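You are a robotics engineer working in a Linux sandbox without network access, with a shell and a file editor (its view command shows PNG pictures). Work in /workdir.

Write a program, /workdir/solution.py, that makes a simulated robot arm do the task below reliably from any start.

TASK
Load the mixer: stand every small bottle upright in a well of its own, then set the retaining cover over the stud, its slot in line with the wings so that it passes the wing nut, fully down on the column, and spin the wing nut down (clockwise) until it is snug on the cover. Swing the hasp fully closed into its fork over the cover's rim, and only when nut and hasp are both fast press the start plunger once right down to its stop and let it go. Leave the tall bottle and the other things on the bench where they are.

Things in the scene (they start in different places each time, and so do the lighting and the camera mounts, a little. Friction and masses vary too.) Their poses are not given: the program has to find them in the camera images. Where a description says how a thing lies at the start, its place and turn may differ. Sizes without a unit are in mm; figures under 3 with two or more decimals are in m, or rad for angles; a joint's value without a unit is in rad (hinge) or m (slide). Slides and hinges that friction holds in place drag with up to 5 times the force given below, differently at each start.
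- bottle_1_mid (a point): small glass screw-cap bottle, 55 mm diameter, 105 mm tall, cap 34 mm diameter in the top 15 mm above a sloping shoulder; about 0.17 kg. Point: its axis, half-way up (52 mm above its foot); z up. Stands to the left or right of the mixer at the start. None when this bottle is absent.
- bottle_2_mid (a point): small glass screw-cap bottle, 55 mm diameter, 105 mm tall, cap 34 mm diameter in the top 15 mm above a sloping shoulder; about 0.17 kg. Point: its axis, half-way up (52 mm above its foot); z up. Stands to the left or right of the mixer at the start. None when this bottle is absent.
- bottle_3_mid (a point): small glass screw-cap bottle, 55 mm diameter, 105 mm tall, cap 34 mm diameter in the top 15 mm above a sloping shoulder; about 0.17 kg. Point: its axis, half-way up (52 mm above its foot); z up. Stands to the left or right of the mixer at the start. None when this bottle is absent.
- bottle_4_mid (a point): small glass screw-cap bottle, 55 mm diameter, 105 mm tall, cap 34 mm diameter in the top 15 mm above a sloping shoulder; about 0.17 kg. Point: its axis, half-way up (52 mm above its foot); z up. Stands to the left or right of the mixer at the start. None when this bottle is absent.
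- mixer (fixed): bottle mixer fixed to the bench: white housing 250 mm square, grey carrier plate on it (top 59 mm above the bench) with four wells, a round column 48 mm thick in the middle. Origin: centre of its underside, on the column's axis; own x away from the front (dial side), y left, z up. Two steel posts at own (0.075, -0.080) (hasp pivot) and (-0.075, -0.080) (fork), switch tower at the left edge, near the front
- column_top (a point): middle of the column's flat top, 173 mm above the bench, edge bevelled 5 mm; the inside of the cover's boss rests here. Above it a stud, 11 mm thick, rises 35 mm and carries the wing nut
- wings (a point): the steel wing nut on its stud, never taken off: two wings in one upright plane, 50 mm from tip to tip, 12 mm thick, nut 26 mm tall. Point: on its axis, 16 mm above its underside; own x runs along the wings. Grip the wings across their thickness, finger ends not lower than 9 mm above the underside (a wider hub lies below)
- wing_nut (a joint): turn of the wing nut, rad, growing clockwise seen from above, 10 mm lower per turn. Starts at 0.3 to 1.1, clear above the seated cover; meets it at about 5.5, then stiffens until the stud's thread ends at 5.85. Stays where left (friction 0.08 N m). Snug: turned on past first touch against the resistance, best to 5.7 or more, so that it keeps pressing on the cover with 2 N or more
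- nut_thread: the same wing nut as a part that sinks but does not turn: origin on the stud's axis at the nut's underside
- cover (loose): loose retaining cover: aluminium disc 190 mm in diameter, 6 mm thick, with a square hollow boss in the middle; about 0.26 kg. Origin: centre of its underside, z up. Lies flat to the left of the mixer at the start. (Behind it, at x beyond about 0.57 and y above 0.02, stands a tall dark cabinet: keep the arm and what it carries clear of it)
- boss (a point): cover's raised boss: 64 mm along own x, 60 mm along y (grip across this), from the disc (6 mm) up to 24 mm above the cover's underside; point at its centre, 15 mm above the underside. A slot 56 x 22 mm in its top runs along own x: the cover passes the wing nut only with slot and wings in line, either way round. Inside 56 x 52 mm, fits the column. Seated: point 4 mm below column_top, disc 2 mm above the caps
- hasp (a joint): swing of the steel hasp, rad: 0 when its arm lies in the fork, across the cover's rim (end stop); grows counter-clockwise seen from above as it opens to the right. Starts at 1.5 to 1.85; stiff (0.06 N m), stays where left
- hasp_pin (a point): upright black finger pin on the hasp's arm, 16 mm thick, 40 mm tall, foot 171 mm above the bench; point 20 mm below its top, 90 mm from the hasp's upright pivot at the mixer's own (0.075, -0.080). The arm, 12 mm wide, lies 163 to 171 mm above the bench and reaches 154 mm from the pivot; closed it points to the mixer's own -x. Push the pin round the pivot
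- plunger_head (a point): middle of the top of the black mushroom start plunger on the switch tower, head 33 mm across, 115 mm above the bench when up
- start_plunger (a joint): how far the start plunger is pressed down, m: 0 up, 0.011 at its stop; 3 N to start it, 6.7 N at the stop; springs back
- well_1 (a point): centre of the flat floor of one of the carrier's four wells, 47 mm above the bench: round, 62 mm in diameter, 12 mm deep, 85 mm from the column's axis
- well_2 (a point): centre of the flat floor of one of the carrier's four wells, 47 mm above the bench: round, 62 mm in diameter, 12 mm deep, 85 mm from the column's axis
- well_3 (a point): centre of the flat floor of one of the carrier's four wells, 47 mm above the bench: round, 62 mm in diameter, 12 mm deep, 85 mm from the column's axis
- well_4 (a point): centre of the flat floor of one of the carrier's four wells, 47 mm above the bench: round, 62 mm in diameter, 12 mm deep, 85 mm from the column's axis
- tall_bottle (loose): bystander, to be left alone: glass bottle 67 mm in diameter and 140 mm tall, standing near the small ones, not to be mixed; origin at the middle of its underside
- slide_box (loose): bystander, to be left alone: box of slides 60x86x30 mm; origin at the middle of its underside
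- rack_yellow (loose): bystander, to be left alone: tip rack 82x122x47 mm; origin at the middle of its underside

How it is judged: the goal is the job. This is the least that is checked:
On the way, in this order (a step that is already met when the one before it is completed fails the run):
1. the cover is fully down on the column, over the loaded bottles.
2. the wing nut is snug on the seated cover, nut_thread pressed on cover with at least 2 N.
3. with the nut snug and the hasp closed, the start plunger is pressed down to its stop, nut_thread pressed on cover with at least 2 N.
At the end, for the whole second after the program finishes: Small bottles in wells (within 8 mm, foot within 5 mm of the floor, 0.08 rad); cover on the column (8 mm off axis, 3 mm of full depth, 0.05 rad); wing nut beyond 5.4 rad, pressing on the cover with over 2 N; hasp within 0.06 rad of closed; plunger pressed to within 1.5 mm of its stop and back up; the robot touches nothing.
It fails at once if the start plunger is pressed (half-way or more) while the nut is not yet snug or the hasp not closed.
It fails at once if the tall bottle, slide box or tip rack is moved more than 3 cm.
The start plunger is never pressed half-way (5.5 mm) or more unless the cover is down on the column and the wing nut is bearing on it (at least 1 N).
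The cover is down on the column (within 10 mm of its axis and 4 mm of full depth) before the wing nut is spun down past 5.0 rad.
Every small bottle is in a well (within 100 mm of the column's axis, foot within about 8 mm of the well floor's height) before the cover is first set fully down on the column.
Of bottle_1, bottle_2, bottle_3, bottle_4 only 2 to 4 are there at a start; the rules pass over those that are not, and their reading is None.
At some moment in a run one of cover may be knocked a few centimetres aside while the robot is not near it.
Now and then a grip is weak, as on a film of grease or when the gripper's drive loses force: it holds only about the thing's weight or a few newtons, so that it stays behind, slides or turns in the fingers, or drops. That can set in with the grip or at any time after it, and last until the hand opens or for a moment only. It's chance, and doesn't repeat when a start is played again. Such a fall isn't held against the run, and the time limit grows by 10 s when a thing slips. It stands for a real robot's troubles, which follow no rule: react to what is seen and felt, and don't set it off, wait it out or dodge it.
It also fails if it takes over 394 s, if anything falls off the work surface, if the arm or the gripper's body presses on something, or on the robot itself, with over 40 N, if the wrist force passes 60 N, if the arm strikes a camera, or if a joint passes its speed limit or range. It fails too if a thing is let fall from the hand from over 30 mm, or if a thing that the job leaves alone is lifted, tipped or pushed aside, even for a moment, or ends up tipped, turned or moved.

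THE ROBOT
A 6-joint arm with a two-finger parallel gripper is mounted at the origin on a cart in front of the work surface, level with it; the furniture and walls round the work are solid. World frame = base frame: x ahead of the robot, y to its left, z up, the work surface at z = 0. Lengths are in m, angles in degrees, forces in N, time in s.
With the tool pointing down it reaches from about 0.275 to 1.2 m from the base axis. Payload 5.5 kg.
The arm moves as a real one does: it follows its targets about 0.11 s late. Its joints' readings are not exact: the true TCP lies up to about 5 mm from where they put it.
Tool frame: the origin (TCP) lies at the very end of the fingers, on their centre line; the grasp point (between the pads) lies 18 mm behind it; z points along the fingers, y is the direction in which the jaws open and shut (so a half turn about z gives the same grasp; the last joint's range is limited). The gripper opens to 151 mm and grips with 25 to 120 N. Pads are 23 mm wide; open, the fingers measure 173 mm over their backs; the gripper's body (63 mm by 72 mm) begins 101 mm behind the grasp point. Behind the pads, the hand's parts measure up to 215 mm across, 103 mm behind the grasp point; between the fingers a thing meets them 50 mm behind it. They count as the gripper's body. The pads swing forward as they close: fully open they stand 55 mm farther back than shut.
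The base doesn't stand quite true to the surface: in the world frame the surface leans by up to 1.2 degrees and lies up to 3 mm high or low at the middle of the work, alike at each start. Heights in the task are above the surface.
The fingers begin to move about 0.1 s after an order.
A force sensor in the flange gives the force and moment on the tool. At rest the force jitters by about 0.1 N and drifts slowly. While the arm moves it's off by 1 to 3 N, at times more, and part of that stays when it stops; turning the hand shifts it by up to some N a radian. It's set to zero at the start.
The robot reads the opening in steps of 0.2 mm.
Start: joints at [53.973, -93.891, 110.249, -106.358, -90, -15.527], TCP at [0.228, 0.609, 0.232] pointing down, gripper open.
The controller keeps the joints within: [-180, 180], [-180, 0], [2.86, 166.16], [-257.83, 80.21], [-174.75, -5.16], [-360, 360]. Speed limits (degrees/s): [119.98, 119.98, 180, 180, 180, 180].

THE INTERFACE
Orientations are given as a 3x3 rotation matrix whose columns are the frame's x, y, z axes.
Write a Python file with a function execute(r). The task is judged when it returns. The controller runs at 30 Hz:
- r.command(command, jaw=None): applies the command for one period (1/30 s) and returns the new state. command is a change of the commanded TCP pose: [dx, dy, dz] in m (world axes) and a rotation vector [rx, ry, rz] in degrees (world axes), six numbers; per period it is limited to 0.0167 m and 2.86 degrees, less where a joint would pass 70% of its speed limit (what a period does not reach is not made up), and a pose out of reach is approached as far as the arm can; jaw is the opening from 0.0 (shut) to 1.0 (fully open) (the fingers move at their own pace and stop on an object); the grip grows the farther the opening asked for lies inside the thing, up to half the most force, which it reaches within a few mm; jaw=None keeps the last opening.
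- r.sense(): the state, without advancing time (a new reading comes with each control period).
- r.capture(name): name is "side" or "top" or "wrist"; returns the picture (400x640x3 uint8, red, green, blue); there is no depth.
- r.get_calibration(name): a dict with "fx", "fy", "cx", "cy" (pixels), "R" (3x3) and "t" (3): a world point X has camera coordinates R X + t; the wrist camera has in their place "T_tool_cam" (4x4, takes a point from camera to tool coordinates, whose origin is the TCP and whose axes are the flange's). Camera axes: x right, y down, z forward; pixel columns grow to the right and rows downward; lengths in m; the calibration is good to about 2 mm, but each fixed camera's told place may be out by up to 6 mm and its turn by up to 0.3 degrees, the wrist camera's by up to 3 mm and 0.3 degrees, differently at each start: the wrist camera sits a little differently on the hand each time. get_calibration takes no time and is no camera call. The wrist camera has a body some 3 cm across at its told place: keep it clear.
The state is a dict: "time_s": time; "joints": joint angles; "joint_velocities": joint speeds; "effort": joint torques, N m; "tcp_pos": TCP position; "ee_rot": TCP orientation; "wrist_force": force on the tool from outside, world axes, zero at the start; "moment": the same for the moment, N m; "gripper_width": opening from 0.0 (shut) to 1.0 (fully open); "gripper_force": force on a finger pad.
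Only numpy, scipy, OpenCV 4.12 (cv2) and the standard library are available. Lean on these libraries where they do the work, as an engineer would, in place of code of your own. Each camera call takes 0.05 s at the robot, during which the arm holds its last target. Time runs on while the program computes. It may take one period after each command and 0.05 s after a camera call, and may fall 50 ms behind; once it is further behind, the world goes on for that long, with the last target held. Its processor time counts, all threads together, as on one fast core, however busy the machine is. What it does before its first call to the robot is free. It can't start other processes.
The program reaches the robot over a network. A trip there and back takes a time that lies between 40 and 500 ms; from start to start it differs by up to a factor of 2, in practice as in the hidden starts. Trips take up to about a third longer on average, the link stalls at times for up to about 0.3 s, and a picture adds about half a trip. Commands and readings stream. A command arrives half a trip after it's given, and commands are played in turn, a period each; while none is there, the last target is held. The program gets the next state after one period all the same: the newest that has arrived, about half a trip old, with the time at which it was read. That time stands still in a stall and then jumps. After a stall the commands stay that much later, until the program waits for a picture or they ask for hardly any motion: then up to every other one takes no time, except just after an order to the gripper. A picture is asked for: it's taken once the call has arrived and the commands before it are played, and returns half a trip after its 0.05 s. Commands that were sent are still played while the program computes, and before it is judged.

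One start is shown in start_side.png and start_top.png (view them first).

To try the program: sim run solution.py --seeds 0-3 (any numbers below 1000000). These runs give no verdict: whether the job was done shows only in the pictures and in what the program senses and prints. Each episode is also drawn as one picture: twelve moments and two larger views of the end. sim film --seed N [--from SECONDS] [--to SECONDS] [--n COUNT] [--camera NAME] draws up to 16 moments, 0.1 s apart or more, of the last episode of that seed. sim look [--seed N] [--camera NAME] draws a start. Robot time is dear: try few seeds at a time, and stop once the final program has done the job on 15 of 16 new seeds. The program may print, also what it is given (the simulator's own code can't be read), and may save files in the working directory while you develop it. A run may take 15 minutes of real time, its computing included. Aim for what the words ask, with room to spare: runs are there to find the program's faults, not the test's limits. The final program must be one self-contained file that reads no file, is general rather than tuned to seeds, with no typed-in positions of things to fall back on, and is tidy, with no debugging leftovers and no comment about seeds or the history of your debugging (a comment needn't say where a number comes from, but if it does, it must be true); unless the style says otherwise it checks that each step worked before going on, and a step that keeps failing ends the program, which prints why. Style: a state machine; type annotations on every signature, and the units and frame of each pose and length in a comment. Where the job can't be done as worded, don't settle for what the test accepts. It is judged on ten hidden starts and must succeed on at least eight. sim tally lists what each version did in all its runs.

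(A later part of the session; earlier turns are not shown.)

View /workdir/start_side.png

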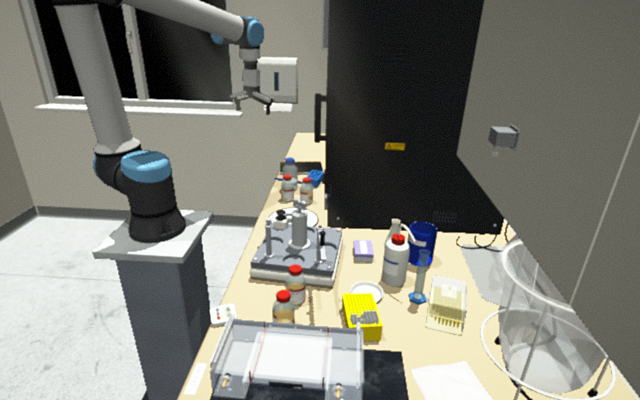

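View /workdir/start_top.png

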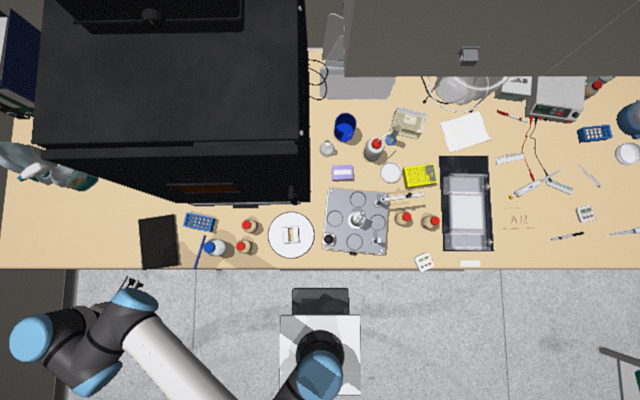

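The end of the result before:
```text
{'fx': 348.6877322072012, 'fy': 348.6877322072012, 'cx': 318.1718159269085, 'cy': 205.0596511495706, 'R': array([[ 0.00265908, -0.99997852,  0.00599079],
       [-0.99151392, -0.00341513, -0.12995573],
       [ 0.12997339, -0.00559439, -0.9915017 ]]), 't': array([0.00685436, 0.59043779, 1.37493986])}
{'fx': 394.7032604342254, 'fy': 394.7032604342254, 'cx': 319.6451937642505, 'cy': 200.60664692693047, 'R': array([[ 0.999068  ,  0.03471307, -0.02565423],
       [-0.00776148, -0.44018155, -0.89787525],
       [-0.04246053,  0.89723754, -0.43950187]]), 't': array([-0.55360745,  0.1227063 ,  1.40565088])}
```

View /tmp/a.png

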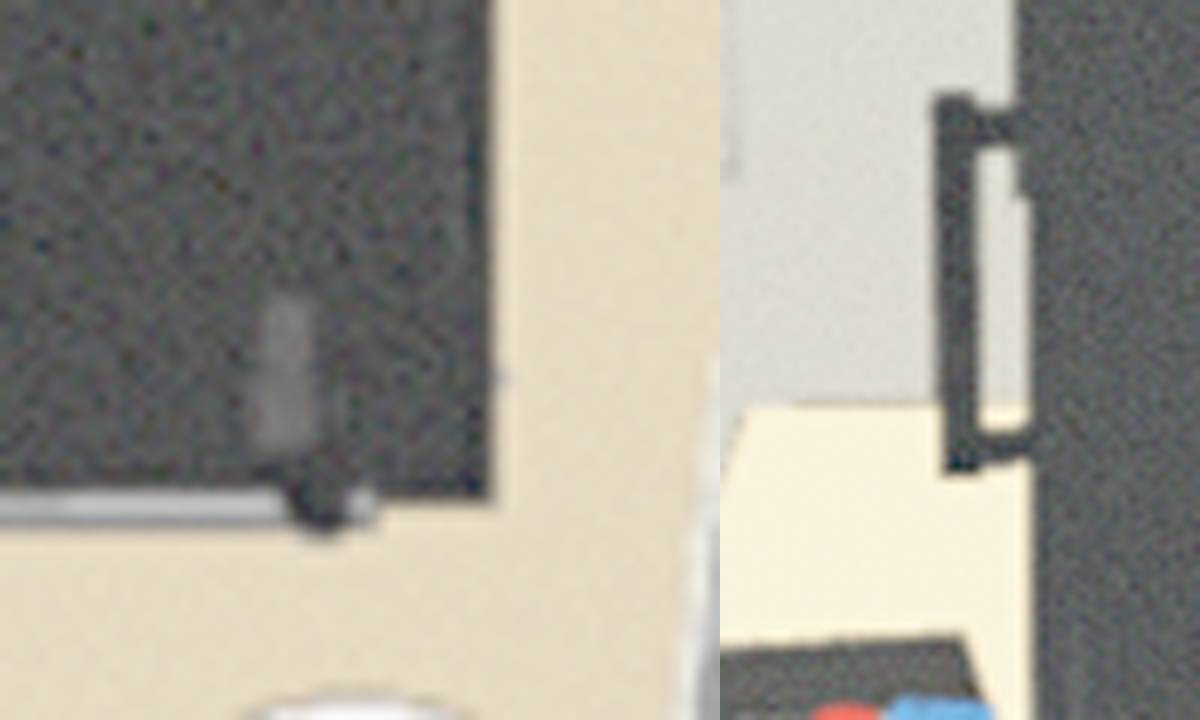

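```bash
cd /workdir/dev; cat > t2.py <<'E'
import pickle,cv2,numpy as np
from scipy.optimize import least_squares
l,s=pickle.load(open('p1.pkl','rb'))
def pr(n,P):
    c=s[n][3];p=c['R']@P+c['t'];return p[:2]/p[2]*c['fx']+[c['cx'],c['cy']]
for a,b in(((283,425),(955,95)),((320,510),(963,472)),((495,500),None)):
    a=np.array(a)/12+[270,160]-.5
    if b is None: print(least_squares(lambda P:pr(0,np.r_[P,0.02])-a,[.5,0]).x);continue
    b=(np.array(b)-[720,0])/8+[290,80]-.5
    f=least_squares(lambda P:np.r_[pr(0,P)-a,pr(1,P)-b],[.5,0,.3]);print(f.x,f.fun)
for b in((1015,50),(1032,600)):
    b=(np.array(b)-[720,0])/8+[290,80]-.5;print(least_squares(lambda P:pr(1,np.r_[P[0],.04,P[1]])-b,[.5,0.2]).x)
E
python3 t2.py
cat > t3.py <<'E'
from ld import *
import re
for s in(0,1,3,4,6,7,8):
    log,V,raw=load(s);txt=open(f'logs/{s}.txt').read();ts=sorted(V)
    for m in re.finditer(r'cap \[([^\]]*)\] \S+\n +([\d.]+) s  PLACE_BOTTLE\n.*\n +foot True (\S+) (\S+)',txt):
        c=np.array(m[1].split(),float);t=max(x for x in ts if x<float(m[2]));v=V[t]
        z=(c[2]+CAP_MID)/2 if s else CAP_MID
        true=z+.047-float(m[3])
        p=v.on_plane(cap_near(v,c,.02),CAP_MID)
        ring=circle((0,0,0),.0163);near=ring[:,3:]@(v.camera[:3,3]-p)>0;ring[:,2]=np.where(near,-.006,.006)
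        x,on=fit_outline(lambda x:([v],placed(pose(x),ring)),p,np.full(3,.02),(3,2),np.zeros(48))
        print(s,f"y {c[1]:.2f} w {float(m[4])*1e3:.1f} true {true*1e3:.1f} tri {(c[2]-true)*1e3:.1f} size {(x[2]-true)*1e3:.1f} plane {(CAP_MID-true)*1e3:.1f}",on.mean().round(2))
E
python3 t3.py
```

```text
[0.56129054 0.08138264 0.47590063] [ 0.00399792  0.05903386  0.06554564 -0.01234972]
[0.56166759 0.08135899 0.32230523] [ 0.0317877   0.39277519  0.39912004 -0.06965878]
[0.60888259 0.03911739]
[0.58599818 0.49990959]
[0.58897251 0.2802292 ]
0 y -0.20 w 28.8 true 96.6 tri -2.1 size 9.0 plane 0.9 1.0
0 y 0.36 w 27.4 true 93.6 tri 4.5 size 14.7 plane 3.9 1.0
0 y 0.50 w 29.0 true 99.7 tri -0.7 size 9.4 plane -2.2 1.0
0 y 0.54 w 29.0 true 99.7 tri -0.6 size 9.7 plane -2.2 1.0
1 y -0.27 w 27.0 true 90.6 tri 7.9 size 14.5 plane 6.9 1.0
1 y -0.28 w 28.5 true 95.9 tri 2.2 size 9.4 plane 1.6 1.0
1 y 0.47 w 29.0 true 99.5 tri -1.2 size 9.9 plane -2.0 1.0
3 y -0.19 w 28.3 true 95.9 tri 2.7 size 8.8 plane 1.6 1.0
3 y -0.19 w 28.5 true 96.5 tri 2.0 size 8.4 plane 1.0 1.0
3 y 0.42 w 29.2 true 99.5 tri -0.9 size 8.8 plane -2.0 1.0
3 y 0.50 w 28.3 true 99.6 tri 3.4 size 9.1 plane -2.1 1.0
4 y -0.23 w 27.7 true 93.3 tri 5.3 size 12.1 plane 4.2 1.0
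4 y 0.46 w 28.5 true 99.2 tri 1.8 size 10.0 plane -1.7 1.0
6 y -0.20 w 28.8 true 96.0 tri 2.3 size 8.9 plane 1.5 1.0
6 y -0.28 w 28.1 true 96.0 tri 2.1 size 8.9 plane 1.5 1.0
6 y 0.46 w 29.0 true 99.4 tri -1.0 size 9.3 plane -1.9 1.0
6 y 0.56 w 29.0 true 99.8 tri -0.5 size 9.6 plane -2.3 1.0
7 y -0.21 w 28.5 true 96.2 tri 1.5 size 8.5 plane 1.3 1.0
7 y 0.47 w 29.2 true 100.1 tri -1.2 size 8.4 plane -2.6 1.0
7 y 0.47 w 29.2 true 99.9 tri -0.4 size 9.2 plane -2.4 1.0
7 y 0.55 w 29.2 true 100.0 tri 0.2 size 9.7 plane -2.5 1.0
8 y -0.22 w 27.7 true 93.1 tri 5.3 size 11.7 plane 4.4 1.0
8 y 0.43 w 29.0 true 99.0 tri -1.9 size 9.3 plane -1.5 1.0
```

```bash
cd /workdir; cp solution.py dev/v1.py; python3 - <<'E'
import sys;sys.path.insert(0,'dev')
from ed import Ed
e=Ed()
# ---------------- constants
e.rep('''CABINET_CORNER = np.array([0.57, 0.02])
''','''CABINET_CORNER = np.array([0.57, 0.02])
HANDLE, HANDLE_RADIUS, HANDLE_Z = np.array([0.561, 0.081]), 0.012, 0.31  # on its door; lower end
LANE_X, LANE_Y = 0.465, (-0.01, 0.165)        # the hand passes the handle at this x or less
''')
e.rep('''WRIST_ROOM = 0.08                             # m: kept between the tool's axis and the cabinet
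''','')
e.rep("CAP_GRIP = 0.0925","CAP_GRIP = 0.0915")
e.rep('''NUT_TOUCH, NUT_SNUG, NUT_END = np.degrees([5.5, 5.76, 5.85])''','''NUT_TOUCH, NUT_SNUG = np.degrees([5.5, 5.77])
WING_THICKNESS = 0.012                        # m''')
e.rep('''CAP_GRIP =''','''HOVER_Z = 0.24                                # m, bench: underside of the carried cover
CAP_GRIP =''')
e.rep('''UP, DOWN = ''','''CAP_OPENING, NUT_OPENING, BOSS_OPENING = 0.056, 0.056, 0.078    # m: jaws on the way in and out
MAX_TRIES, TIME_LIMIT = 5, 394.0              # failures of one state in a row; s
UP, DOWN = ''')
e.rep('''def transform(''','''def leaning_pose(position: Vector, yaw: float, lean: Vector) -> Array:
    """A level pose (m, degrees), tipped about its origin by a rotation vector (xy, degrees)."""
    return pose(position, at(np.radians(lean), 0)) @ flat_pose((0, 0, 0), yaw)


def lean_towards(axis: Array) -> Array:
    """The rotation vector (xy, degrees) that tips the vertical onto a unit axis."""
    return Rotation.align_vectors(axis, UP)[0].as_rotvec(degrees=True)[:2]


def transform(''')
e.rep('''def hasp_point(''','''def is_seated(cover: Array) -> bool:
    """Whether a cover at this pose (bench) is level and fully down on the column."""
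    return bool(np.linalg.norm(cover[:2, 3]) < 0.006 and cover[2, 3] < COVER_SEAT_Z + 0.002
                and np.linalg.norm(cover[:2, 2]) < 0.04)


def hasp_point(''')
e.rep('''HASP_EDGES = ''','''LYING_BOTTLE = np.array(    # origin at the cap's centre, x from the foot to the cap
    [(x, side * radius, 0, 0, side, 0) for side in (1, -1) for radius, span in
     ((BOTTLE_RADIUS, np.linspace(-0.092, -0.03, 20)), (CAP_DIAMETER / 2, np.linspace(-0.005, 0.005, 6)))
     for x in span] + [(BOTTLE_HEIGHT - CAP_MID, y, 0, 1, 0, 0) for y in np.linspace(-0.015, 0.015, 8)])
HASP_EDGES = ''')
# ---------------- vision
e.fn('cap_pixels','''
def cap_pixels(view: View, z: float, channel: int = 0) -> list[Array]:
    """Centres (px) of the cap-sized red (channel 0) or blue (channel 2) patches in a picture,
    the stoutest first, taking the caps to be at about height z (m)."""
    own = view.image[..., channel]
    other = np.delete(view.image, channel, axis=2).max(axis=2)
    mask = (own - other > 0.27 * own + 5).astype(np.uint8)
    size = view.focal[0] * CAP_DIAMETER / (view.camera[2, 3] - z)      # px
    kernel = cv2.getStructuringElement(cv2.MORPH_ELLIPSE, (2 * int(size / 7) + 1,) * 2)
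    mask = cv2.morphologyEx(mask, cv2.MORPH_OPEN, kernel)
    _, labels, stats, centres = cv2.connectedComponentsWithStats(mask)
    areas = stats[:, cv2.CC_STAT_AREA] / size ** 2
    depth = cv2.distanceTransform(mask, cv2.DIST_L2, 5)
    patches = [i for i in range(1, len(areas)) if 0.22 < areas[i] < 3.0]
    return [centres[i] for i in sorted(patches, key=lambda i: -depth[labels == i].max())]
''')
e.fn('cap_near','''
def cap_near(view: View, expected: Array, radius: float) -> Array:
    """The red cap seen within radius (m) of an expected centre, taken to be as high; m, bench."""
    caps = [view.on_plane(pixel, expected[2]) for pixel in cap_pixels(view, expected[2])]
    caps = [cap for cap in caps if np.linalg.norm(cap - expected) < radius]
    if not caps:
        raise StepFailed("a bottle is not where it was expected")
    return min(caps, key=lambda cap: np.linalg.norm(cap - expected))
''')
e.fn('locate_cap','''
def fit_cap(view: View, rough: Array) -> tuple[Array, bool]:
    """Centre (m, bench) of an upright cap near a rough one, its distance told by its apparent
    size, and whether the outline is indeed that of an upright cap."""
    ring = circle((0, 0, 0), CAP_DIAMETER / 2 - 0.0001)
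    ring[:, 2] = np.where(ring[:, 3:] @ (view.camera[:3, 3] - rough) > 0, -0.006, 0.006)
    centre, on_edge = fit_outline(lambda x: ([view], placed(pose(x), ring)), rough,
                                  np.full(3, 0.05), (4, 3, 2), np.zeros(len(ring)))
    return centre, bool(on_edge.mean() > 0.8 and centre[2] > CAP_MID - 0.015)


def find_lying_bottle(views: list[View], cap: Array) -> Array:
    """Pose (bench) of a bottle on its side, from a rough centre of its cap (m, bench)."""
    cap = cap_near(views[-1], cap, 0.05)
    field = edge_field(views[-1].image)
    rough = max((flat_pose(cap, yaw) for yaw in range(0, 360, 2)), key=lambda trial: edge_support(
        field, *views[-1].outline(placed(trial, LYING_BOTTLE))))
    x, on_edge = fit_outline(lambda v: (views, placed(rough @ flat_pose(v[:3], v[3]), LYING_BOTTLE)),
                             np.zeros(4), np.array([0.01, 0.01, 0.01, 4.0]), (4, 2, 2),
                             np.zeros(len(LYING_BOTTLE)))
    if on_edge.mean() < 0.4:
        raise StepFailed("a bottle neither stands nor lies flat")
    return rough @ flat_pose(x[:3], x[3])
''')
e.fn('fit_cover','''
def fit_cover(views: list[View], rough: Array, spread: Vector,
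              reaches: Vector = (8, 4, 2, 2)) -> Array:
    """Pose of the cover (bench), from a rough one known to +-spread (3 x m, 3 x rad)."""
    outline = np.vstack([COVER_RIM, COVER_SLOT, COVER_BOSS])
    polarity = np.where(np.arange(len(outline)) < len(COVER_RIM), -1, 0)
    x, on_edge = fit_outline(lambda v: (views, placed(rough @ pose(v[:3], v[3:]), outline)),
                             np.zeros(6), np.asarray(spread), reaches, polarity)
    if on_edge[:len(COVER_RIM)].mean() < 0.35:
        raise StepFailed("the cover's outline does not fit the wrist pictures")
    return rough @ pose(x[:3], x[3:])
''')
e.fn('find_cover','''
def find_cover(views: list[View], near: Array) -> Array:
    """Pose (bench) of the cover, lying roughly level some centimetres from a point (m, bench)."""
    rough, _ = match_outline(views[0], COVER_RIM, near[2], near[:2] - 0.08, near[:2] + 0.08,
                             [0.0], 0.002)
    x, _ = fit_outline(lambda v: (views, placed(rough @ pose(v[:3], (*v[3:], 0)), COVER_RIM)),
                       np.zeros(5), np.array([0.02] * 3 + [0.1] * 2), (20, 10, 5, 2),
                       np.full(len(COVER_RIM), -1))
    disc = rough @ pose(x[:3], (*x[3:], 0))
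    fields = [edge_field(view.image) for view in views]
    boss = np.vstack([COVER_SLOT, COVER_BOSS])
    turned = max((disc @ flat_pose((0, 0, 0), yaw) for yaw in range(-90, 90, 2)), key=lambda trial: sum(
        edge_support(field, *view.outline(placed(trial, boss))) for view, field in zip(views, fields)))
    return fit_cover(views, turned, [0.005] * 3 + [0.03, 0.03, 0.05], (4, 2, 2))
''')
e.rep('''def inward_yaw(xy: Array, near: float) -> float:
    """Yaw, nearest to another, that puts the camera between xy (m, bench) and the column's side
    beyond it, and the jaws along the circle round the column."""
    return nearest_angle(heading(-xy), near)
''','''def inward_yaw(xy: Array) -> float:
    """Yaw that turns the camera from xy (m, bench) to the column, and the jaws across that line."""
    return nearest_angle(heading(-xy), -170)


def hand_clearance(hand: Array, bench: Array) -> float:
    """Least gap (m) to the mixer and the cabinet of the hand, opened for the cover's boss, at a
    leaning_pose (bench). The bench frame's own pose is given in the world."""
    balls = np.array([(x, y, z, 0.0) for x in (-0.02, 0.02) for y, z in
                      ((-0.072, 0.06), (0.072, 0.06), (-0.052, 0.13), (0.052, 0.13))]
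                     + [(0, 0, z, 0.045) for z in (0.16, 0.2, 0.24)]
                     + [(0, 0, z, 0.05) for z in (0.29, 0.34, 0.39)])   # m, over the TCP; radius
    centres, radii = transform(hand, balls[:, :3]), balls[:, 3]
    world = transform(bench, centres)
    mixer = np.hypot(housing_gap(centres[:, :2]), np.maximum(centres[:, 2] - COVER_SEAT_Z, 0))
    cabinet = np.linalg.norm(np.maximum(CABINET_CORNER - world[:, :2], 0), axis=1)
    handle = np.hypot(np.linalg.norm(world[:, :2] - HANDLE, axis=1),
                      np.maximum(HANDLE_Z - world[:, 2], 0)) - HANDLE_RADIUS
    return float((np.min([mixer, cabinet, handle], axis=0) - radii).min())
''')
# ---------------- arm
e.rep('''        self.jaw = 1.0 ''','''        self.lean = np.zeros(2)                             # commanded tip: xy rotation, degrees
        self.jaw = 1.0 ''')
e.rep('''    def reading(self)''','''    def holds(self) -> bool:
        """Whether something keeps the jaws from closing as far as ordered."""
        return self.opening() - self.jaw * JAW_MAX > 0.0035

    def reading(self)''')
e.rep('''        """Command a TCP (m, working frame) and a yaw for one period."""
        wanted = self.frame @ flat_pose(target, yaw) @''','''        """Command a TCP (m, working frame) and a yaw, at the present lean, for one period."""
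        wanted = self.frame @ leaning_pose(target, yaw, self.lean) @''')
e.rep('''        self.target, self.yaw = self.position(), nearest_angle(heading(self.tool()[:3, 0]), self.yaw)
''','''        self.target, self.lean = self.position(), lean_towards(-self.tool()[:3, 2])
        self.yaw = nearest_angle(heading(self.tool()[:3, 0]), self.yaw)
''')
e.fn('follow','''
    def follow(self, route: Array, speed: float = 0.3, watch: Watch = None,
               lean: Vector | None = None) -> None:
        """Go smoothly through a route (N x 4: m, working frame, and yaw) at up to speed (m/s),
        coming to a lean on the way and calling watch each period."""
        route = np.vstack([np.append(self.target, self.yaw), route])
        leans = np.linspace(self.lean, self.lean if lean is None else lean, len(route))
        route = np.hstack([route, leans])
        legs = np.diff(route, axis=0)
        times = np.append(0, np.cumsum(np.maximum(
            np.linalg.norm(legs[:, :3], axis=1) / speed,
            np.linalg.norm(legs[:, 3:] / (72, 30, 30), axis=1))))      # degrees per second
        ticks = np.linspace(0, times[-1], int(times[-1] / PERIOD) + 2)
        for time in ndimage.uniform_filter1d(np.pad(ticks, 6, mode="edge"), 13, mode="nearest")[1:]:
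            point = np.array([np.interp(time, times, column) for column in route.T])
            advance, self.lean = point[:3] - self.target, point[4:]
            self.step(point[:3], point[3])
            if -self.wrench()[:3] @ advance > 20 * np.linalg.norm(advance) > 1e-4:
                self.back_off()
                raise StepFailed("the hand ran into something")
            if watch:
                watch()

    def back_off(self) -> None:
        """Take the target back to where the hand was last read to be."""
        for target in np.linspace(self.target, self.position(), 12)[1:]:
            self.step(target, self.yaw)
''')
e.fn('move','''
    def move(self, target: Vector, yaw: float | None = None, speed: float = 0.3,
             watch: Watch = None, lean: Vector | None = None) -> None:
        """Go straight to a TCP (m, working frame), a yaw and a lean."""
        self.follow(np.append(target, self.yaw if yaw is None else yaw)[None], speed, watch, lean)

    def in_lane(self, point: Array) -> Array:
        """A point (m, working frame), drawn back if it lies too near the cabinet's handle."""
        world = transform(self.frame, point)
        if LANE_Y[0] < world[1] < LANE_Y[1]:
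            world[0] = min(world[0], LANE_X)
        return at(transform(np.linalg.inv(self.frame), world), point[2])
''')
e.fn('rise','''
    def rise(self, z: float = TRAVEL_Z, watch: Watch = None) -> None:
        """Go up to a TCP height (m, working frame), unless already there, and stand upright."""
        z = max(z, self.target[2])
        if z > self.target[2] + 0.001 or self.lean.any():
            points = (at(self.target, min(self.target[2] + 0.03, z)), self.in_lane(at(self.target, z)))
            self.follow(np.array([(*point, self.yaw) for point in points]), 0.25, watch, (0, 0))
''')
e.fn('travel','''
    def travel(self, target: Array, yaw: float, load_radius: float = 0.0,
               watch: Watch = None) -> None:
        """Go up to a TCP's height (m, working frame) and across to it, passing the cabinet in the
        lane, with room for a load (m). The camera never swings round in front of the cabinet."""
        self.rise(target[2], watch)
        start, end = transform(self.frame, [self.target, target])
        route = []
        for y in sorted((LANE_Y[0] - load_radius, LANE_Y[1]), reverse=bool(end[1] < start[1])):
            if min(start[1], end[1]) < y < max(start[1], end[1]):
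                gate = transform(np.linalg.inv(self.frame), (min(LANE_X, max(start[0], end[0])), y, 0))
                route.append((*at(gate, target[2]), yaw if end[1] > start[1] else self.yaw))
        self.follow(np.array(route + [(*target, yaw)]), watch=watch)
''')
e.fn('grip','''
    def grip(self, width: float, thing: str) -> Callable[[], None]:
        """Close firmly on a thing of a width (m), and return a check that it is still held. The
        pads swing forward as they give, so the hand backs off in step."""
        self.settle()
        start, axis = self.target, leaning_pose((0, 0, 0), 0, self.lean)[:3, 2]
        self.set_jaw(width + 0.004)
        for opening in np.linspace(width + 0.004, width - PAD_GIVE, 12):
            self.order_jaw(opening)
            self.step(start + max(finger_setback(width) - finger_setback(opening), 0) * axis, self.yaw)
        self.order_jaw(width - 0.012)
        for _ in range(round(1.5 / PERIOD)):
            self.step(self.target, self.yaw)
            if self.state["gripper_force"] > 50 and self.holds():
                break
        else:
            raise StepFailed(f"no firm grip on the {thing}")

        def watch() -> None:
            if not -PAD_GIVE - 0.0032 < self.opening() - width < 0.002:
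                raise StepFailed(f"the {thing} has slipped")

        watch()
        return watch

    def pinch(self, width: float, force: float) -> None:
        """Close on a thing of about a width (m) until a pad feels a light force (N)."""
        self.set_jaw(width + 0.002)
        for _ in range(10):
            lack = force - self.state["gripper_force"]
            if lack < 0.3 * force:
                return
            self.order_jaw(self.jaw * JAW_MAX - 0.0008 * lack / force)
            self.hold(0.7)
        raise StepFailed("there is nothing between the fingers")
''')
e.rep("Vector = Sequence[float] | Array\n","Vector = Sequence[float] | Array\nWatch = Callable[[], None] | None       # a check that raises StepFailed\n")
i=e.t.index("class State(Enum)")
e.t=e.t[:i]+'''class State(Enum):
    SURVEY = auto()
    GAUGE_HEIGHT = auto()
    SQUARE_NUT = auto()
    PICK_BOTTLE = auto()
    STAND_BOTTLE_UP = auto()
    PLACE_BOTTLE = auto()
    COUNT_BOTTLES = auto()
    SEEK_COVER = auto()
    PICK_COVER = auto()
    PLACE_COVER = auto()
    TIGHTEN_NUT = auto()
    CLOSE_HASP = auto()
    PRESS_PLUNGER = auto()
    DONE = auto()


class Job:
    """The state machine. Each state's method returns the next state or raises StepFailed."""

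    def __init__(self, robot: Any) -> None:
        self.arm = Arm(robot)
        self.failures: Counter[State] = Counter()
        self.park = self.arm.target.copy()      # m, world: the start, out of the top camera's way
        self.top_fix = np.eye(4)                # correction of the top camera's pose, bench
        self.bottles: list[Array] = []          # caps still to be loaded, next first; m, bench
        self.bottle_count = 0
        self.filled: set[str] = set()           # names of the wells that hold a bottle
        self.tall = np.zeros(2)                 # the tall bottle's axis; xy, m, bench
        self.cover = np.eye(4)                  # last known pose, bench
        self.plunger = np.zeros(2)              # xy, m, bench
        self.hasp = 0.0                         # swing, degrees
        self.nut = 0.0                          # turn, degrees
        self.nut_drag: list[float] = []         # N m: readings while the nut spins free
        self.watch: Watch = None                # checks the present grip

    def run(self) -> None:
        """Run the states. One that fails goes on at its recovery state, or is repeated if it
        still has its load in the hand; one that keeps failing ends the job."""
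        table = {
            State.SURVEY: (self.survey, State.SURVEY),
            State.GAUGE_HEIGHT: (self.gauge_height, State.GAUGE_HEIGHT),
            State.SQUARE_NUT: (self.square_nut, State.SQUARE_NUT),
            State.PICK_BOTTLE: (self.pick_bottle, State.COUNT_BOTTLES),
            State.STAND_BOTTLE_UP: (self.stand_bottle_up, State.COUNT_BOTTLES),
            State.PLACE_BOTTLE: (self.place_bottle, State.COUNT_BOTTLES),
            State.COUNT_BOTTLES: (self.count_bottles, State.COUNT_BOTTLES),
            State.SEEK_COVER: (self.seek_cover, State.SEEK_COVER),
            State.PICK_COVER: (self.pick_cover, State.SEEK_COVER),
            State.PLACE_COVER: (self.place_cover, State.SEEK_COVER),
            State.TIGHTEN_NUT: (self.tighten_nut, State.TIGHTEN_NUT),
            State.CLOSE_HASP: (self.close_hasp, State.CLOSE_HASP),
            State.PRESS_PLUNGER: (self.press_plunger, None),    # to be pressed once only
        }
        state = State.SURVEY
        while state is not State.DONE:
            now = self.arm.state["time_s"]
            if now > TIME_LIMIT + 10 * self.failures.total():
                print(f"Giving up before {state.name}: out of time")
                return
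            print(f"{now:6.1f} s  {state.name}")
            action, recovery = table[state]
            try:
                following = action()
                self.failures[state] = 0
            except StepFailed as reason:
                self.failures[state] += 1
                if self.failures[state] >= MAX_TRIES or recovery is None:
                    print(f"Giving up in {state.name}: {reason}")
                    return
                print(f"          failed: {reason}")
                self.arm.hold(0.5)
                loaded = state in (State.PLACE_BOTTLE, State.PLACE_COVER) and self.arm.holds()
                following = state if loaded else recovery
            state = following
        print("Mixer loaded, fastened and started.")

    # ---- what is known of the scene

    def look_from_above(self, opening: float) -> View:
        """Let go to an opening (m), stand aside and take the top camera's view, corrected to agree
        with the wrist camera about the mixer."""
        arm = self.arm
        arm.set_jaw(opening)
        arm.travel(at(transform(np.linalg.inv(arm.frame), self.park), TRAVEL_Z), -180)
        view = arm.look("top")
        return replace(view, carrier=self.top_fix @ view.carrier)

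    def caps_on_bench(self, top: View, bench: Array, z: float, channel: int) -> list[Array]:
        """Cap centres (m, bench) in the work area, taken to be at height z (m). The bench frame's
        pose is given in the world."""
        caps = [top.on_plane(pixel, z) for pixel in cap_pixels(top, z, channel)]
        return [cap for cap in caps for x, y, _ in [transform(bench, cap)]
                if WORK_X[0] < x < WORK_X[1] and WORK_Y[0] < y < WORK_Y[1]]

    def obstacles(self, low: bool) -> Array:
        """Discs (x, y, radius; m, bench) round what the hand must miss while it holds a cap, and,
        if low, round what only a carried bottle can hit."""
        to_bench = np.linalg.inv(self.arm.frame)
        discs = [(0, 0, 0.026), (*HASP_PIVOT, 0.012), (*FORK, 0.016), (*self.tall, TALL_RADIUS),
                 (*transform(to_bench, at(HANDLE, 0))[:2], 0.045)]
        discs += [(*hasp_point(self.hasp, r), 0.01) for r in np.linspace(0, HASP_LENGTH, 12)]
        discs += [(*transform(to_bench, at(CABINET_CORNER + offset, 0))[:2], 0.02)
                  for d in np.arange(0.0, 0.6, 0.02) for offset in ((d, 0), (0, d))]
        if low:
            discs += [(*self.plunger, 0.028)]
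            discs += [(*cap[:2], BOTTLE_RADIUS + 0.004) for cap in self.bottles[1:]]
            discs += [(*WELLS[name], BOTTLE_RADIUS + 0.002) for name in self.filled]
        return np.array(discs)

    def next_well(self) -> str:
        """A well for the next bottle that leaves the others a way in from their side."""
        sides = ["left" if cap[1] > 0 else "right" for cap in self.bottles]
        own, other = sides[0], "right" if sides[0] == "left" else "left"
        if sides.count(own) == 1:
            order = (own, "back", "front", other)
        elif sides.count(own) < len(WELLS):
            order = ("back", "front", other, own)
        else:
            order = (other, "back", "front", own)
        return next(name for name in order if name not in self.filled)

    def after_bottle(self, cap: Array) -> State | None:
        """If a cap centre (m, bench) is that of a bottle standing in a well, book the bottle as
        loaded and return the state that follows."""
        for name, xy in WELLS.items():
            if np.linalg.norm(cap[:2] - xy) < 0.006 and abs(cap[2] - CAP_MID - WELL_FLOOR_Z) < 0.005:
                self.filled.add(name)
                self.bottles.pop(0)
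                return State.PICK_BOTTLE if self.bottles else State.COUNT_BOTTLES
        return None

    def free_spot(self, xy: Array) -> Array:
        """The place nearest to xy (m, bench) from which the cover can be lifted straight up."""
        spots = grid(xy - 0.1, xy + 0.101, 0.0, 0.002).reshape(-1, 3)
        to_cabinet = np.maximum(CABINET_CORNER - transform(self.arm.frame, spots)[:, :2], 0)
        gaps = [housing_gap(spots[:, :2]), np.linalg.norm(to_cabinet, axis=1) - 0.002,
                np.linalg.norm(spots[:, :2] - self.tall, axis=1) - TALL_RADIUS - 0.005]
        lack = np.maximum(COVER_RADIUS + 0.01 - np.min(gaps, axis=0), 0)
        return spots[(np.linalg.norm(spots[:, :2] - xy, axis=1) + 5 * lack).argmin(), :2]

    def choose_cover_grip(self) -> tuple[float, float, float]:
        """How to grip the boss: turn from the slot (degrees), shift towards the camera's side (m)
        and lean that way (degrees). The plain grip if there is room, else the roomiest."""
        slot = heading(self.cover[:3, 0])

        def clearance(grip: tuple[float, float, float]) -> float:
            hand = self.cover @ flat_pose((0, 0, 0), grip[0]) @ pose(
                (grip[1], 0, 0), (0, np.radians(grip[2]), 0))
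            return hand_clearance(hand, self.arm.frame)

        plain = (nearest_angle(slot, -180, 180) - slot, 0.0, 0.0)
        if clearance(plain) > 0.008 or self.cover[2, 3] > PLATE_Z:
            return plain
        turns = [turn for turn in np.arange(-450, 1, 90) if -310 < slot + turn < -120]
        return max(((turn, 0.016, lean) for turn in turns for lean in (0, 8, 16)),
                   key=lambda grip: min(clearance(grip), 0.015) - 1e-4 * grip[2])

    # ---- states

    def survey(self) -> State:
        """Find everything from above, then measure the mixer all round with the wrist camera."""
        arm = self.arm
        if self.failures[State.SURVEY]:
            arm.travel(at(self.park, TRAVEL_Z), -180)
        top = arm.look("top")
        seen = find_mixer(top)
        arm.learn_bias()
        arm.move((LANE_X - 0.1, LANE_Y[1], TRAVEL_Z), -170)
        views, turn = [], heading(seen[:3, 0])
        for x, y, yaw in ((-0.06, 0.1, -180), (0, -0.12, -180), (0, 0, -270), (0, 0, -180),
                          (0, 0, -90), (0, 0, 0)):
            arm.move(transform(seen, (x, y, TRAVEL_Z)), turn + yaw)
            views.append(arm.look())
            arm.learn_bias()
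        rough = [match_outline(view, MIXER_TOP, 0.0, seen[:2, 3] - 0.03, seen[:2, 3] + 0.03,
                               turn + np.arange(-3, 4), 0.002)[0] for view in views]
        mixer, mount = fit_mixer(views, flat_pose(np.median([m[:3, 3] for m in rough], axis=0),
                                                  np.median([heading(m[:3, 0]) for m in rough])))
        to_bench = np.linalg.inv(mixer)
        views = [replace(view, carrier=to_bench @ view.carrier, mount=mount) for view in views]
        self.plunger = find_plunger(views)
        self.hasp = measure_hasp(views)
        self.nut = measure_nut(views, NUT_START[0] - 5, NUT_START[1] + 5)

        plate = transform(to_bench, top.on_plane(top.project(transform(seen, PLATE_Z * UP)),
                                                 mixer[2, 3] + PLATE_Z))
        self.top_fix = pose(at(-plate, 0))
        top = replace(top, carrier=self.top_fix @ to_bench)
        self.bottles = self.caps_on_bench(top, mixer, CAP_MID, 0)
        blue = self.caps_on_bench(top, mixer, TALL_CAP_MID, 2)
        if not blue or not 0 < len(self.bottles) <= len(WELLS):
            raise StepFailed(f"{len(self.bottles)} red and {len(blue)} blue caps are to be seen")
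        self.tall, self.bottle_count = blue[0][:2], len(self.bottles)
        self.bottles.sort(key=lambda cap: np.linalg.norm(cap[:2]))
        arm.mount = mount
        arm.set_frame(mixer)
        return State.GAUGE_HEIGHT

    def gauge_height(self) -> State:
        """Touch a well's floor: pictures cannot tell how far up the hand the camera sits."""
        arm, well = self.arm, WELLS["front"]
        arm.order_jaw(0.0)
        arm.travel(at(well, TRAVEL_Z), inward_yaw(well))
        arm.move(at(well, WELL_FLOOR_Z + 0.0075))
        if not arm.press(DOWN, 0.014, 3.0):
            raise StepFailed("the well's floor was not felt")
        error = arm.position()[2] - WELL_FLOOR_Z
        arm.set_frame(pose(error * UP))
        arm.mount = pose(-error * UP) @ arm.mount
        return State.SQUARE_NUT

    def grip_nut(self) -> None:
        """Close the jaws on the wings, which turns them exactly into line with the hand."""
        arm = self.arm
        arm.set_jaw(NUT_OPENING) if arm.holds() else arm.order_jaw(NUT_OPENING)
        arm.travel(TRAVEL_Z * UP, -self.nut)
        arm.move((nut_underside(self.nut) + NUT_GRIP) * UP, speed=0.1)
        self.watch = arm.grip(WING_THICKNESS, "wing nut")

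    def square_nut(self) -> State:
        """Grip the nut once, so that its turn is known closely when the slot must pass it."""
        self.grip_nut()
        self.arm.set_jaw(NUT_OPENING)
        return State.PICK_BOTTLE

    def pick_bottle(self) -> State:
        """Measure the next bottle's cap from above and from close by, and grip it."""
        arm, cap = self.arm, self.bottles[0]
        arm.order_jaw(CAP_OPENING)
        arm.travel(arm.in_lane(at(cap, TRAVEL_Z)), clearest_yaw(cap[:2], self.obstacles(low=False)))
        view = arm.look()
        cap, upright = fit_cap(view, cap_near(view, cap, 0.05))
        if not upright:
            return State.STAND_BOTTLE_UP
        if following := self.after_bottle(cap):
            return following
        arm.move(cap + 0.035 * UP)
        view = arm.look()
        cap, upright = fit_cap(view, cap_near(view, cap, 0.015))
        if not upright:
            raise StepFailed("a cap's outline does not fit the wrist picture")
        self.bottles[0] = cap
        arm.move(cap + (CAP_GRIP - CAP_MID - finger_setback(CAP_DIAMETER)) * UP, speed=0.1)
        self.watch = arm.grip(CAP_DIAMETER, "bottle")
        return State.PLACE_BOTTLE

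    def stand_bottle_up(self) -> State:
        """Pinch a fallen bottle's cap so lightly that it can turn between the pads, and swing the
        bottle up about the edge of its foot."""
        arm, cap = self.arm, self.bottles[0]
        ground = PLATE_Z if housing_gap(cap[:2]) == 0 else 0.0
        views = [arm.look()]
        bottle = find_lying_bottle(views, at(cap, ground + BOTTLE_RADIUS))
        yaw = nearest_angle(heading(bottle[:3, 0]), -180, 180)
        arm.travel(arm.in_lane(at(bottle[:3, 3], TRAVEL_Z)), yaw)
        arm.move(bottle[:3, 3] + 0.07 * UP)
        bottle = find_lying_bottle(views + [arm.look()], bottle[:3, 3])
        to_tcp = (0.006, 0, -0.005 - finger_setback(CAP_DIAMETER))  # m: the pad's corner on the cap
        arm.move(transform(bottle, to_tcp), nearest_angle(heading(bottle[:3, 0]), yaw, 180), 0.1)
        arm.settle()
        arm.pinch(CAP_DIAMETER, 6.0)
        edge = np.array([-CAP_MID, 0, -BOTTLE_RADIUS])              # m, bottle's frame
        arc = [transform(pose(edge, (0, -np.radians(angle), 0)), -edge) + to_tcp
               for angle in np.linspace(0, 88, 30)]
        arm.follow(np.array([(*transform(bottle, point), arm.yaw) for point in arc]), 0.05)
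        arm.hold(0.8)
        arm.set_jaw(CAP_OPENING)
        cap = at(arm.target, ground + CAP_MID)
        arm.move(arm.target + 0.05 * UP)
        view = arm.look()
        self.bottles[0], upright = fit_cap(view, cap_near(view, cap, 0.03))
        if not upright:
            raise StepFailed("the fallen bottle did not stand up")
        return State.PICK_BOTTLE

    def carry_bottle(self, well: Array, grip_z: float) -> None:
        """Bring the held bottle over a well (xy, m, bench): low between the obstacles, where a slip
        does least harm, or over them if there is no way between. The TCP is grip_z (m) over its foot."""
        arm = self.arm
        arm.move(at(arm.target, CARRY_Z + grip_z), speed=0.15, watch=self.watch)
        route = plan_route(arm.target[:2], well, self.obstacles(low=True))
        if route is None:
            arm.travel(at(well, HOVER_Z + grip_z), inward_yaw(well), watch=self.watch)
            arm.move(at(well, CARRY_Z + grip_z), speed=0.15, watch=self.watch)
            return
        yaws = np.unwrap([heading(-xy) for xy in route], period=360)
        middle = (yaws[0] + yaws[-1]) / 2
        yaws += nearest_angle(middle, -170) - middle
        entry = int((np.linalg.norm(route, axis=1) < 0.15).argmax())
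        yaws[:entry] = np.linspace(arm.yaw, yaws[entry], entry)
        arm.follow(np.column_stack([route, np.full(len(route), CARRY_Z + grip_z), yaws]), 0.16,
                   self.watch)

    def place_bottle(self) -> State:
        """Carry the bottle to a well, feel it down to the floor, let go and see that it stands."""
        arm, well = self.arm, WELLS[self.next_well()]
        grip_z = CAP_GRIP - held_setback(CAP_DIAMETER)
        self.carry_bottle(well, grip_z)
        view = arm.look()
        expected = arm.position() + (CAP_MID - grip_z) * UP
        ray = cap_near(view, expected, 0.02) - view.camera[:3, 3]
        slide = expected[2] - view.camera[2, 3] - ray[2] * (
            np.linalg.norm(expected[:2] - view.camera[:2, 3]) / np.linalg.norm(ray[:2]))
        grip_z += float(np.clip(slide, 0, 0.011))       # it may have slid down between the pads
        tries = self.failures[State.PLACE_BOTTLE]
        nudge = 0.003 * direction(90 * tries)[:2] * (tries > 1)
        arm.move(at(well + nudge, PLATE_Z + 0.0025 + grip_z), speed=0.05, watch=self.watch)
        touched = arm.press(DOWN, 0.02, 3.0, 0.0007)
        print("slide", slide, "foot", arm.position()[2] - grip_z, arm.opening())  # DEV
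        if touched and arm.position()[2] - grip_z > (WELL_FLOOR_Z + PLATE_Z) / 2 + 0.002:
            raise StepFailed("the bottle met the well's rim")
        arm.set_jaw(CAP_OPENING)
        arm.rise(WELL_FLOOR_Z + CAP_MID + 0.045)
        view = arm.look()
        cap, _ = fit_cap(view, cap_near(view, at(well, WELL_FLOOR_Z + CAP_MID), 0.01))
        print("in well", cap - at(well, WELL_FLOOR_Z + CAP_MID))  # DEV
        if following := self.after_bottle(cap):
            return following
        raise StepFailed("the bottle does not stand in its well")

    def count_bottles(self) -> State:
        """See from above which bottles are in wells and where the others are."""
        top = self.look_from_above(CAP_OPENING)
        self.bottles = self.caps_on_bench(top, self.arm.frame, CAP_MID, 0)
        for name in sorted(self.filled):
            seen_at = top.on_plane(top.project(at(WELLS[name], WELL_FLOOR_Z + CAP_MID)), CAP_MID)
            others = [cap for cap in self.bottles if np.linalg.norm(cap - seen_at) > 0.014]
            if len(others) == len(self.bottles):
                self.filled.remove(name)
            self.bottles = others
        if not self.bottle_count <= len(self.filled) + len(self.bottles) <= len(WELLS):
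            raise StepFailed(f"{len(self.filled) + len(self.bottles)} of {self.bottle_count} "
                             "bottles are to be seen")
        self.bottles.sort(key=lambda cap: np.linalg.norm(cap[:2]))
        return State.PICK_BOTTLE if self.bottles else State.SEEK_COVER

    def seek_cover(self) -> State:
        """Find the cover from above: on the bench, or on the mixer if it has slipped there."""
        top = self.look_from_above(BOSS_OPENING)
        corners = transform(np.linalg.inv(self.arm.frame), [(x, y, 0) for x in WORK_X for y in WORK_Y])
        self.cover, support = max(
            (match_outline(top, COVER_RIM, z, corners.min(axis=0)[:2], corners.max(axis=0)[:2], [0], 0.003)
             for z in (0.0, COVER_SEAT_Z, 0.19)), key=lambda match: match[1])
        print("cover from above", self.cover[:3, 3], support)  # DEV
        if support < 0.25:
            raise StepFailed("the cover is not to be seen from above")
        return State.PICK_COVER

    def pick_cover(self) -> State:
        """Measure the cover, grip its boss and slide it clear. If it was knocked too far under the
        housing or the cabinet for the plain grip, draw it out by another and begin again."""
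        arm, near = self.arm, self.cover[:3, 3]
        views, look_z = [], max(TRAVEL_Z, near[2] + 0.12)
        for offset in ((-0.03, 0.09), (0.0, 0.01)):
            arm.travel(arm.in_lane(at(near[:2] + offset, look_z)), -180)
            views.insert(0, arm.look())
        self.cover = find_cover(views, near)
        if is_seated(self.cover):
            return State.TIGHTEN_NUT
        turn, shift, lean = self.choose_cover_grip()
        width = 2 * BOSS_HALF[1 - round(turn / 90) % 2]
        on_bench = self.cover[2, 3] < 0.004

        def approach(height: float, speed: float) -> None:
            """Bring the finger ends to a height (m) over the cover's underside."""
            hand = self.cover @ flat_pose((0, 0, 0), turn) @ pose(
                (shift, 0, height + 0.0115 * np.sin(np.radians(lean))), (0, np.radians(lean), 0))
            tip = lean_towards(hand[:3, 2])
            yaw = heading(leaning_pose((0, 0, 0), 0, -tip)[:3, :3] @ hand[:3, 0])
            arm.move(transform(hand, finger_setback(width) * DOWN), nearest_angle(yaw, arm.yaw),
                     speed, lean=tip)

        arm.travel(arm.in_lane(at(self.cover[:3, 3] + shift * direction(heading(self.cover[:3, 0]) + turn), look_z)),
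                   heading(self.cover[:3, 0]) + turn)
        approach(0.065, 0.25)
        self.cover = fit_cover(views + [arm.look()], self.cover, [0.004] * 3 + [0.02] * 3, (4, 2, 2))
        print("cover", self.cover[:3, 3], self.cover[:3, 2], arm.yaw, turn, shift, lean)  # DEV
        approach(BOSS_GRIP, 0.08)
        self.watch = arm.grip(width, "cover")
        if on_bench:
            slide = at(self.free_spot(self.cover[:2, 3]) - self.cover[:2, 3], 0)
            arm.move(arm.target + 0.001 * UP, watch=self.watch)
            arm.move(arm.target + slide, speed=0.04, watch=self.watch)
            self.cover[:3, 3] += slide
        if not shift:
            return State.PLACE_COVER
        arm.set_jaw(BOSS_OPENING)
        return State.PICK_COVER

    def place_cover(self) -> State:
        """Bring the slot over the wings, see how the cover sits in the hand, feel it down past the
        nut onto the column, let go and see that it is seated."""
        arm = self.arm
        grip_z = BOSS_GRIP - held_setback(2 * BOSS_HALF[1])
        yaw = -self.nut - 180
        arm.travel((HOVER_Z + grip_z) * UP, yaw, COVER_RADIUS, self.watch)
        held = fit_cover([arm.look()], flat_pose(HOVER_Z * UP, yaw),
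                         [0.004, 0.001, 0.006, 0.02, 0.06, 0.01], (14, 7, 3, 2))
        print("held", held[:3, 3], held[:3, 2])  # DEV
        lean = -lean_towards(held[:3, 2])
        to_tcp = transform(leaning_pose((0, 0, 0), 0, lean), arm.position() - held[:3, 3])
        # Heights of the underside (m) between which it is felt: the slot meets the wings, the boss
        # meets the hub and the column, and the cover meets its seat. In between it runs free.
        for high, low, speed in ((0.198, 0.189, 0.05), (0.177, 0.165, 0.012), (0.156, 0.148, 0.012)):
            arm.move(high * UP + to_tcp, speed=speed, watch=self.watch, lean=lean)
            if arm.press(DOWN, high - low, 6.0):
                break
        print("seat", arm.position()[2] - to_tcp[2])  # DEV
        if arm.position()[2] - to_tcp[2] > COVER_SEAT_Z + 0.011:
            raise StepFailed("the cover caught on the way down")
        arm.set_jaw(BOSS_OPENING)
        arm.rise()
        self.cover = fit_cover([arm.look()], flat_pose(COVER_SEAT_Z * UP, yaw), [0.004] * 3 + [0.03] * 3)
        print("seated", self.cover[:3, 3], self.cover[:3, 2])  # DEV
        if not is_seated(self.cover):
            raise StepFailed("the cover is not fully down")
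        return State.TIGHTEN_NUT

    def tighten_nut(self) -> State:
        """Spin the nut down in one sweep of the wrist, and check its resistance and its turn."""
        arm = self.arm
        self.grip_nut()
        while self.nut < NUT_SNUG:
            free = self.nut < NUT_TOUCH - 5
            self.nut += PERIOD * (45 if free else 10)
            arm.step((nut_underside(self.nut) + NUT_GRIP) * UP, -self.nut)
            wrench = arm.wrench()
            if free:
                self.nut_drag.append(wrench[5])
            if arm.opening() > WING_THICKNESS + 0.002 or np.linalg.norm(wrench[:3]) > 35:
                self.nut = -nearest_angle(heading(arm.tool()[:3, 0]), arm.yaw) - 10
                raise StepFailed("the nut does not turn with the hand")
            if wrench[5] > 1.2:
                break
        resistance = arm.hold(1.0)[5] - np.median(self.nut_drag)
        arm.set_jaw(NUT_OPENING)
        arm.rise()
        seen = measure_nut([arm.look()], self.nut - 60, self.nut + 20)
        print("nut", self.nut, seen, resistance, np.median(self.nut_drag))  # DEV
        if resistance < 0.15 or seen < NUT_SNUG - 8:
            self.nut = min(self.nut, seen) - 3
            raise StepFailed("the nut is not snug")
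        return State.CLOSE_HASP

    def close_hasp(self) -> State:
        """Straddle the pin, push it round the pivot, feel for the fork's stop and see it closed."""
        arm, z = self.arm, PIN_TOP_Z - 0.024
        gap = 0.032
        lag = np.degrees((gap / 2 - PIN_RADIUS) / PIN_ARM)      # of the pin behind the hand
        arm.order_jaw(gap)
        arm.travel(at(hasp_point(self.hasp, PIN_ARM), TRAVEL_Z), self.hasp - 180)
        self.hasp = measure_hasp([arm.look()])
        arm.move(at(hasp_point(self.hasp, PIN_ARM), TRAVEL_Z), self.hasp - 180)
        arm.move(at(arm.target, z), speed=0.08)
        arm.follow(np.array([(*hasp_point(swing, PIN_ARM), z, swing - 180)
                             for swing in np.linspace(self.hasp, 1.5 - lag, 40)]), 0.06)
        stopped = arm.press(direction(90), 0.012, 6.0, 0.0012)
        arm.move(arm.target - 0.006 * direction(90), speed=0.05)
        arm.rise()
        self.hasp = measure_hasp([arm.look()])
        print("hasp", stopped, self.hasp)  # DEV
        if not stopped or self.hasp > 2.0:
            raise StepFailed("the hasp is not closed")
        return State.PRESS_PLUNGER

    def press_plunger(self) -> State:
        """Press the plunger with the shut fingers until its stop is felt, and let it go."""
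        arm = self.arm
        bottom = PLUNGER_TOP_Z - PLUNGER_STROKE
        arm.order_jaw(0.0)
        arm.travel(at(self.plunger, TRAVEL_Z), inward_yaw(self.plunger))
        arm.move(at(self.plunger, PLUNGER_TOP_Z + 0.004), speed=0.15)
        arm.move(at(self.plunger, bottom + 0.003), speed=0.012)
        stopped = arm.press(DOWN, 0.007, 5.0, 0.0008)
        depth = arm.position()[2]
        print("plunger", stopped, depth)  # DEV
        arm.move(at(self.plunger, PLUNGER_TOP_Z + 0.004), speed=0.03)
        arm.rise()
        arm.settle()
        if not stopped or depth > bottom + 0.002:
            raise StepFailed("the plunger's stop was not felt where it should be")
        return State.DONE


def execute(r: Any) -> None:
    """Entry point."""
    Job(r).run()
'''
e.rep('''WELL_RIMS = np.vstack([circle(at(xy, PLATE_Z), WELL_RADIUS) for xy in WELLS.values()])''','''MIXER_TOP = np.vstack([PLATE] + [circle(at(xy, PLATE_Z), WELL_RADIUS) for xy in WELLS.values()])''')
e.rep("np.vstack([PLATE, WELL_RIMS])","MIXER_TOP")
e.save()
E
cd dev; cat > t3.py <<'E'
from ld import *
import re
for s in(0,1,3,4,6,7,8):
    log,V,raw=load(s);txt=open(f'logs/{s}.txt').read();ts=sorted(V);F=log[-1][4]
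    for m in re.finditer(r'cap \[([^\]]*)\] \S+\n +([\d.]+) s  PLACE_BOTTLE\n.*\n +foot True (\S+) (\S+)',txt):
        c=np.array(m[1].split(),float);i=max(k for k,x in enumerate(ts) if x<float(m[2]))
        z=(c[2]+CAP_MID)/2 if s else CAP_MID;true=z+.047-float(m[3])
        o=[fit_cap(V[ts[k]],cap_near(V[ts[k]],at(c,z0),.05)) for k,z0 in((i-1,.0975),(i-1,.04),(i,.0975))]
        v=V[ts[i+2]];w=min(WELLS.values(),key=lambda w:np.linalg.norm(w-v.carrier[:2,3]));W=at(w,.1445);iw=fit_cap(v,cap_near(v,W,.01))
        print(s,[(round(float(a[2]-true)*1e3,1),u) for a,u in o],(iw[0]-W)*1e3,iw[1])
    top=replace(V[ts[0]],carrier=np.linalg.inv(F));j=Job.__new__(Job)
    print(len(j.caps_on_bench(top,F,CAP_MID,0)),j.caps_on_bench(top,F,.131,2))
    for m in re.finditer(r'cover \[([^\]]*)\].*\n +([\d.]+) s  P',txt):
        c=np.array(m[1].split(),float);i=max(k for k,x in enumerate(ts) if x<float(m[2]));t=time.time()
        C=find_cover([V[ts[i-2]],V[ts[i-1]]],at(c,0)+[.02,.02,0]);print('  cover',C[:3,3]-c,C[:3,2],heading(C[:3,0]),round(time.time()-t,2))
E
python3 t3.py
```

```text
0 [(1.3, True), (1.2, True), (0.8, True)] [-0.2044  0.425  -0.1167] True
0 [(5.2, True), (5.2, True), (6.4, True)] [-0.7448  2.4389 -0.0187] True
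0 [(-0.7, True), (-0.7, True), (1.3, True)] [ 1.1425 -0.5757  0.3874] True
0 [(0.8, True), (1.0, True), (1.6, True)] [-0.3468 -1.3806  0.9463] True
4 [array([-0.0146, -0.2824,  0.131 ]), array([-0.0863,  0.5545,  0.131 ])]
  cover [ 0.0007 -0.0001 -0.0007] [ 0.0017 -0.0028  1.    ] 25.123637320017867 0.21
  cover [ 0.0007 -0.0006 -0.0014] [-0.0048 -0.0009  1.    ] 24.962336204339092 0.22
1 [(7.0, True), (7.0, True), (6.2, True)] [0.4999 1.3242 1.0929] True
1 [(2.1, True), (2.1, True), (1.1, True)] [-0.0175  0.3436  0.2304] True
1 [(3.3, True), (3.4, True), (1.7, True)] [-0.7716 -2.3562  1.3197] True
3 [array([-0.0667,  0.5703,  0.131 ])]
  cover [ 0.0004 -0.0001 -0.0002] [-0.002  -0.0041  1.    ] -47.15645619807086 0.19
3 [(-1.0, True), (-1.1, True), (0.4, True)] [0.0818 0.1414 0.1676] True
3 [(-0.8, True), (-1.0, True), (0.1, True)] [ 0.0495 -0.05   -0.6901] True
3 [(-0.7, True), (-0.7, True), (0.5, True)] [ 0.7566 -0.977   0.4882] True
3 [(-0.1, True), (-0.1, True), (0.8, True)] [0.696  0.6421 0.2808] True
4 [array([-0.1149,  0.5734,  0.131 ]), array([0.0161, 0.6484, 0.131 ]), array([-0.0045,  0.5567,  0.131 ])]
  cover [ 0.0004 -0.0001 -0.0002] [-0.0006 -0.004   1.    ] -31.589180808113046 0.17
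  cover [ 0.0006 -0.0002 -0.0007] [-0.0035 -0.0001  1.    ] -31.897697372949917 0.18
4 [(4.2, True), (4.3, True), (3.7, True)] [-1.4321 -1.0669  0.3082] True
4 [(2.0, True), (2.1, True), (1.5, True)] [-0.2457 -0.0613  0.972 ] True
2 [array([-0.21  ,  0.4657,  0.131 ]), array([-0.0911,  0.5458,  0.131 ]), array([-0.0839,  0.6403,  0.131 ])]
  cover [ 0.0005 -0.0003 -0.0008] [-0.0001 -0.0036  1.    ] 14.023344909575917 0.21
6 [(2.1, True), (2.0, True), (0.6, True)] [-0.5117 -0.1629  0.3761] True
6 [(1.8, True), (1.8, True), (0.6, True)] [-0.3833  0.3792  0.0615] True
6 [(1.0, True), (1.0, True), (1.1, True)] [ 0.4985 -0.3894  0.6756] True
6 [(2.0, True), (2.0, True), (1.3, True)] [-0.4831 -0.7863  0.3828] True
4 [array([-0.1415,  0.4306,  0.131 ]), array([-0.0251,  0.6489,  0.131 ]), array([-0.0386,  0.5544,  0.131 ])]
  cover [ 0.0005 -0.0002 -0.0002] [-0.0013  0.0017  1.    ] -19.85349451837189 0.18
7 [(0.5, True), (0.5, True), (0.1, True)] [ 0.0029 -1.0463 -0.6103] True
7 [(0.0, True), (-0.1, True), (0.2, True)] [-1.8619  0.3431  0.5241] True
7 [(0.5, True), (0.4, True), (0.9, True)] [ 0.434  -0.5743  0.4976] True
7 [(1.2, True), (1.3, True), (1.4, True)] [-0.4885 -0.972   0.7925] True
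4 [array([-0.0161, -0.2838,  0.131 ]), array([-0.0517,  0.6339,  0.131 ]), array([-0.0595,  0.5396,  0.131 ])]
  cover [ 0.0003 -0.0001 -0.0004] [0.0051 0.0006 1.    ] 9.440166027464352 0.16
8 [(3.6, True), (3.5, True), (3.4, True)] [ 0.1378  1.5012 -0.232 ] True
8 [(1.6, True), (1.6, True), (1.0, True)] [-0.3329 -0.8529  0.5246] True
2 [array([-0.0004, -0.295 ,  0.131 ])]
  cover [ 0.0006 -0.0003 -0.0005] [-0.0023  0.0031  1.    ] -20.202713727205477 0.17
```

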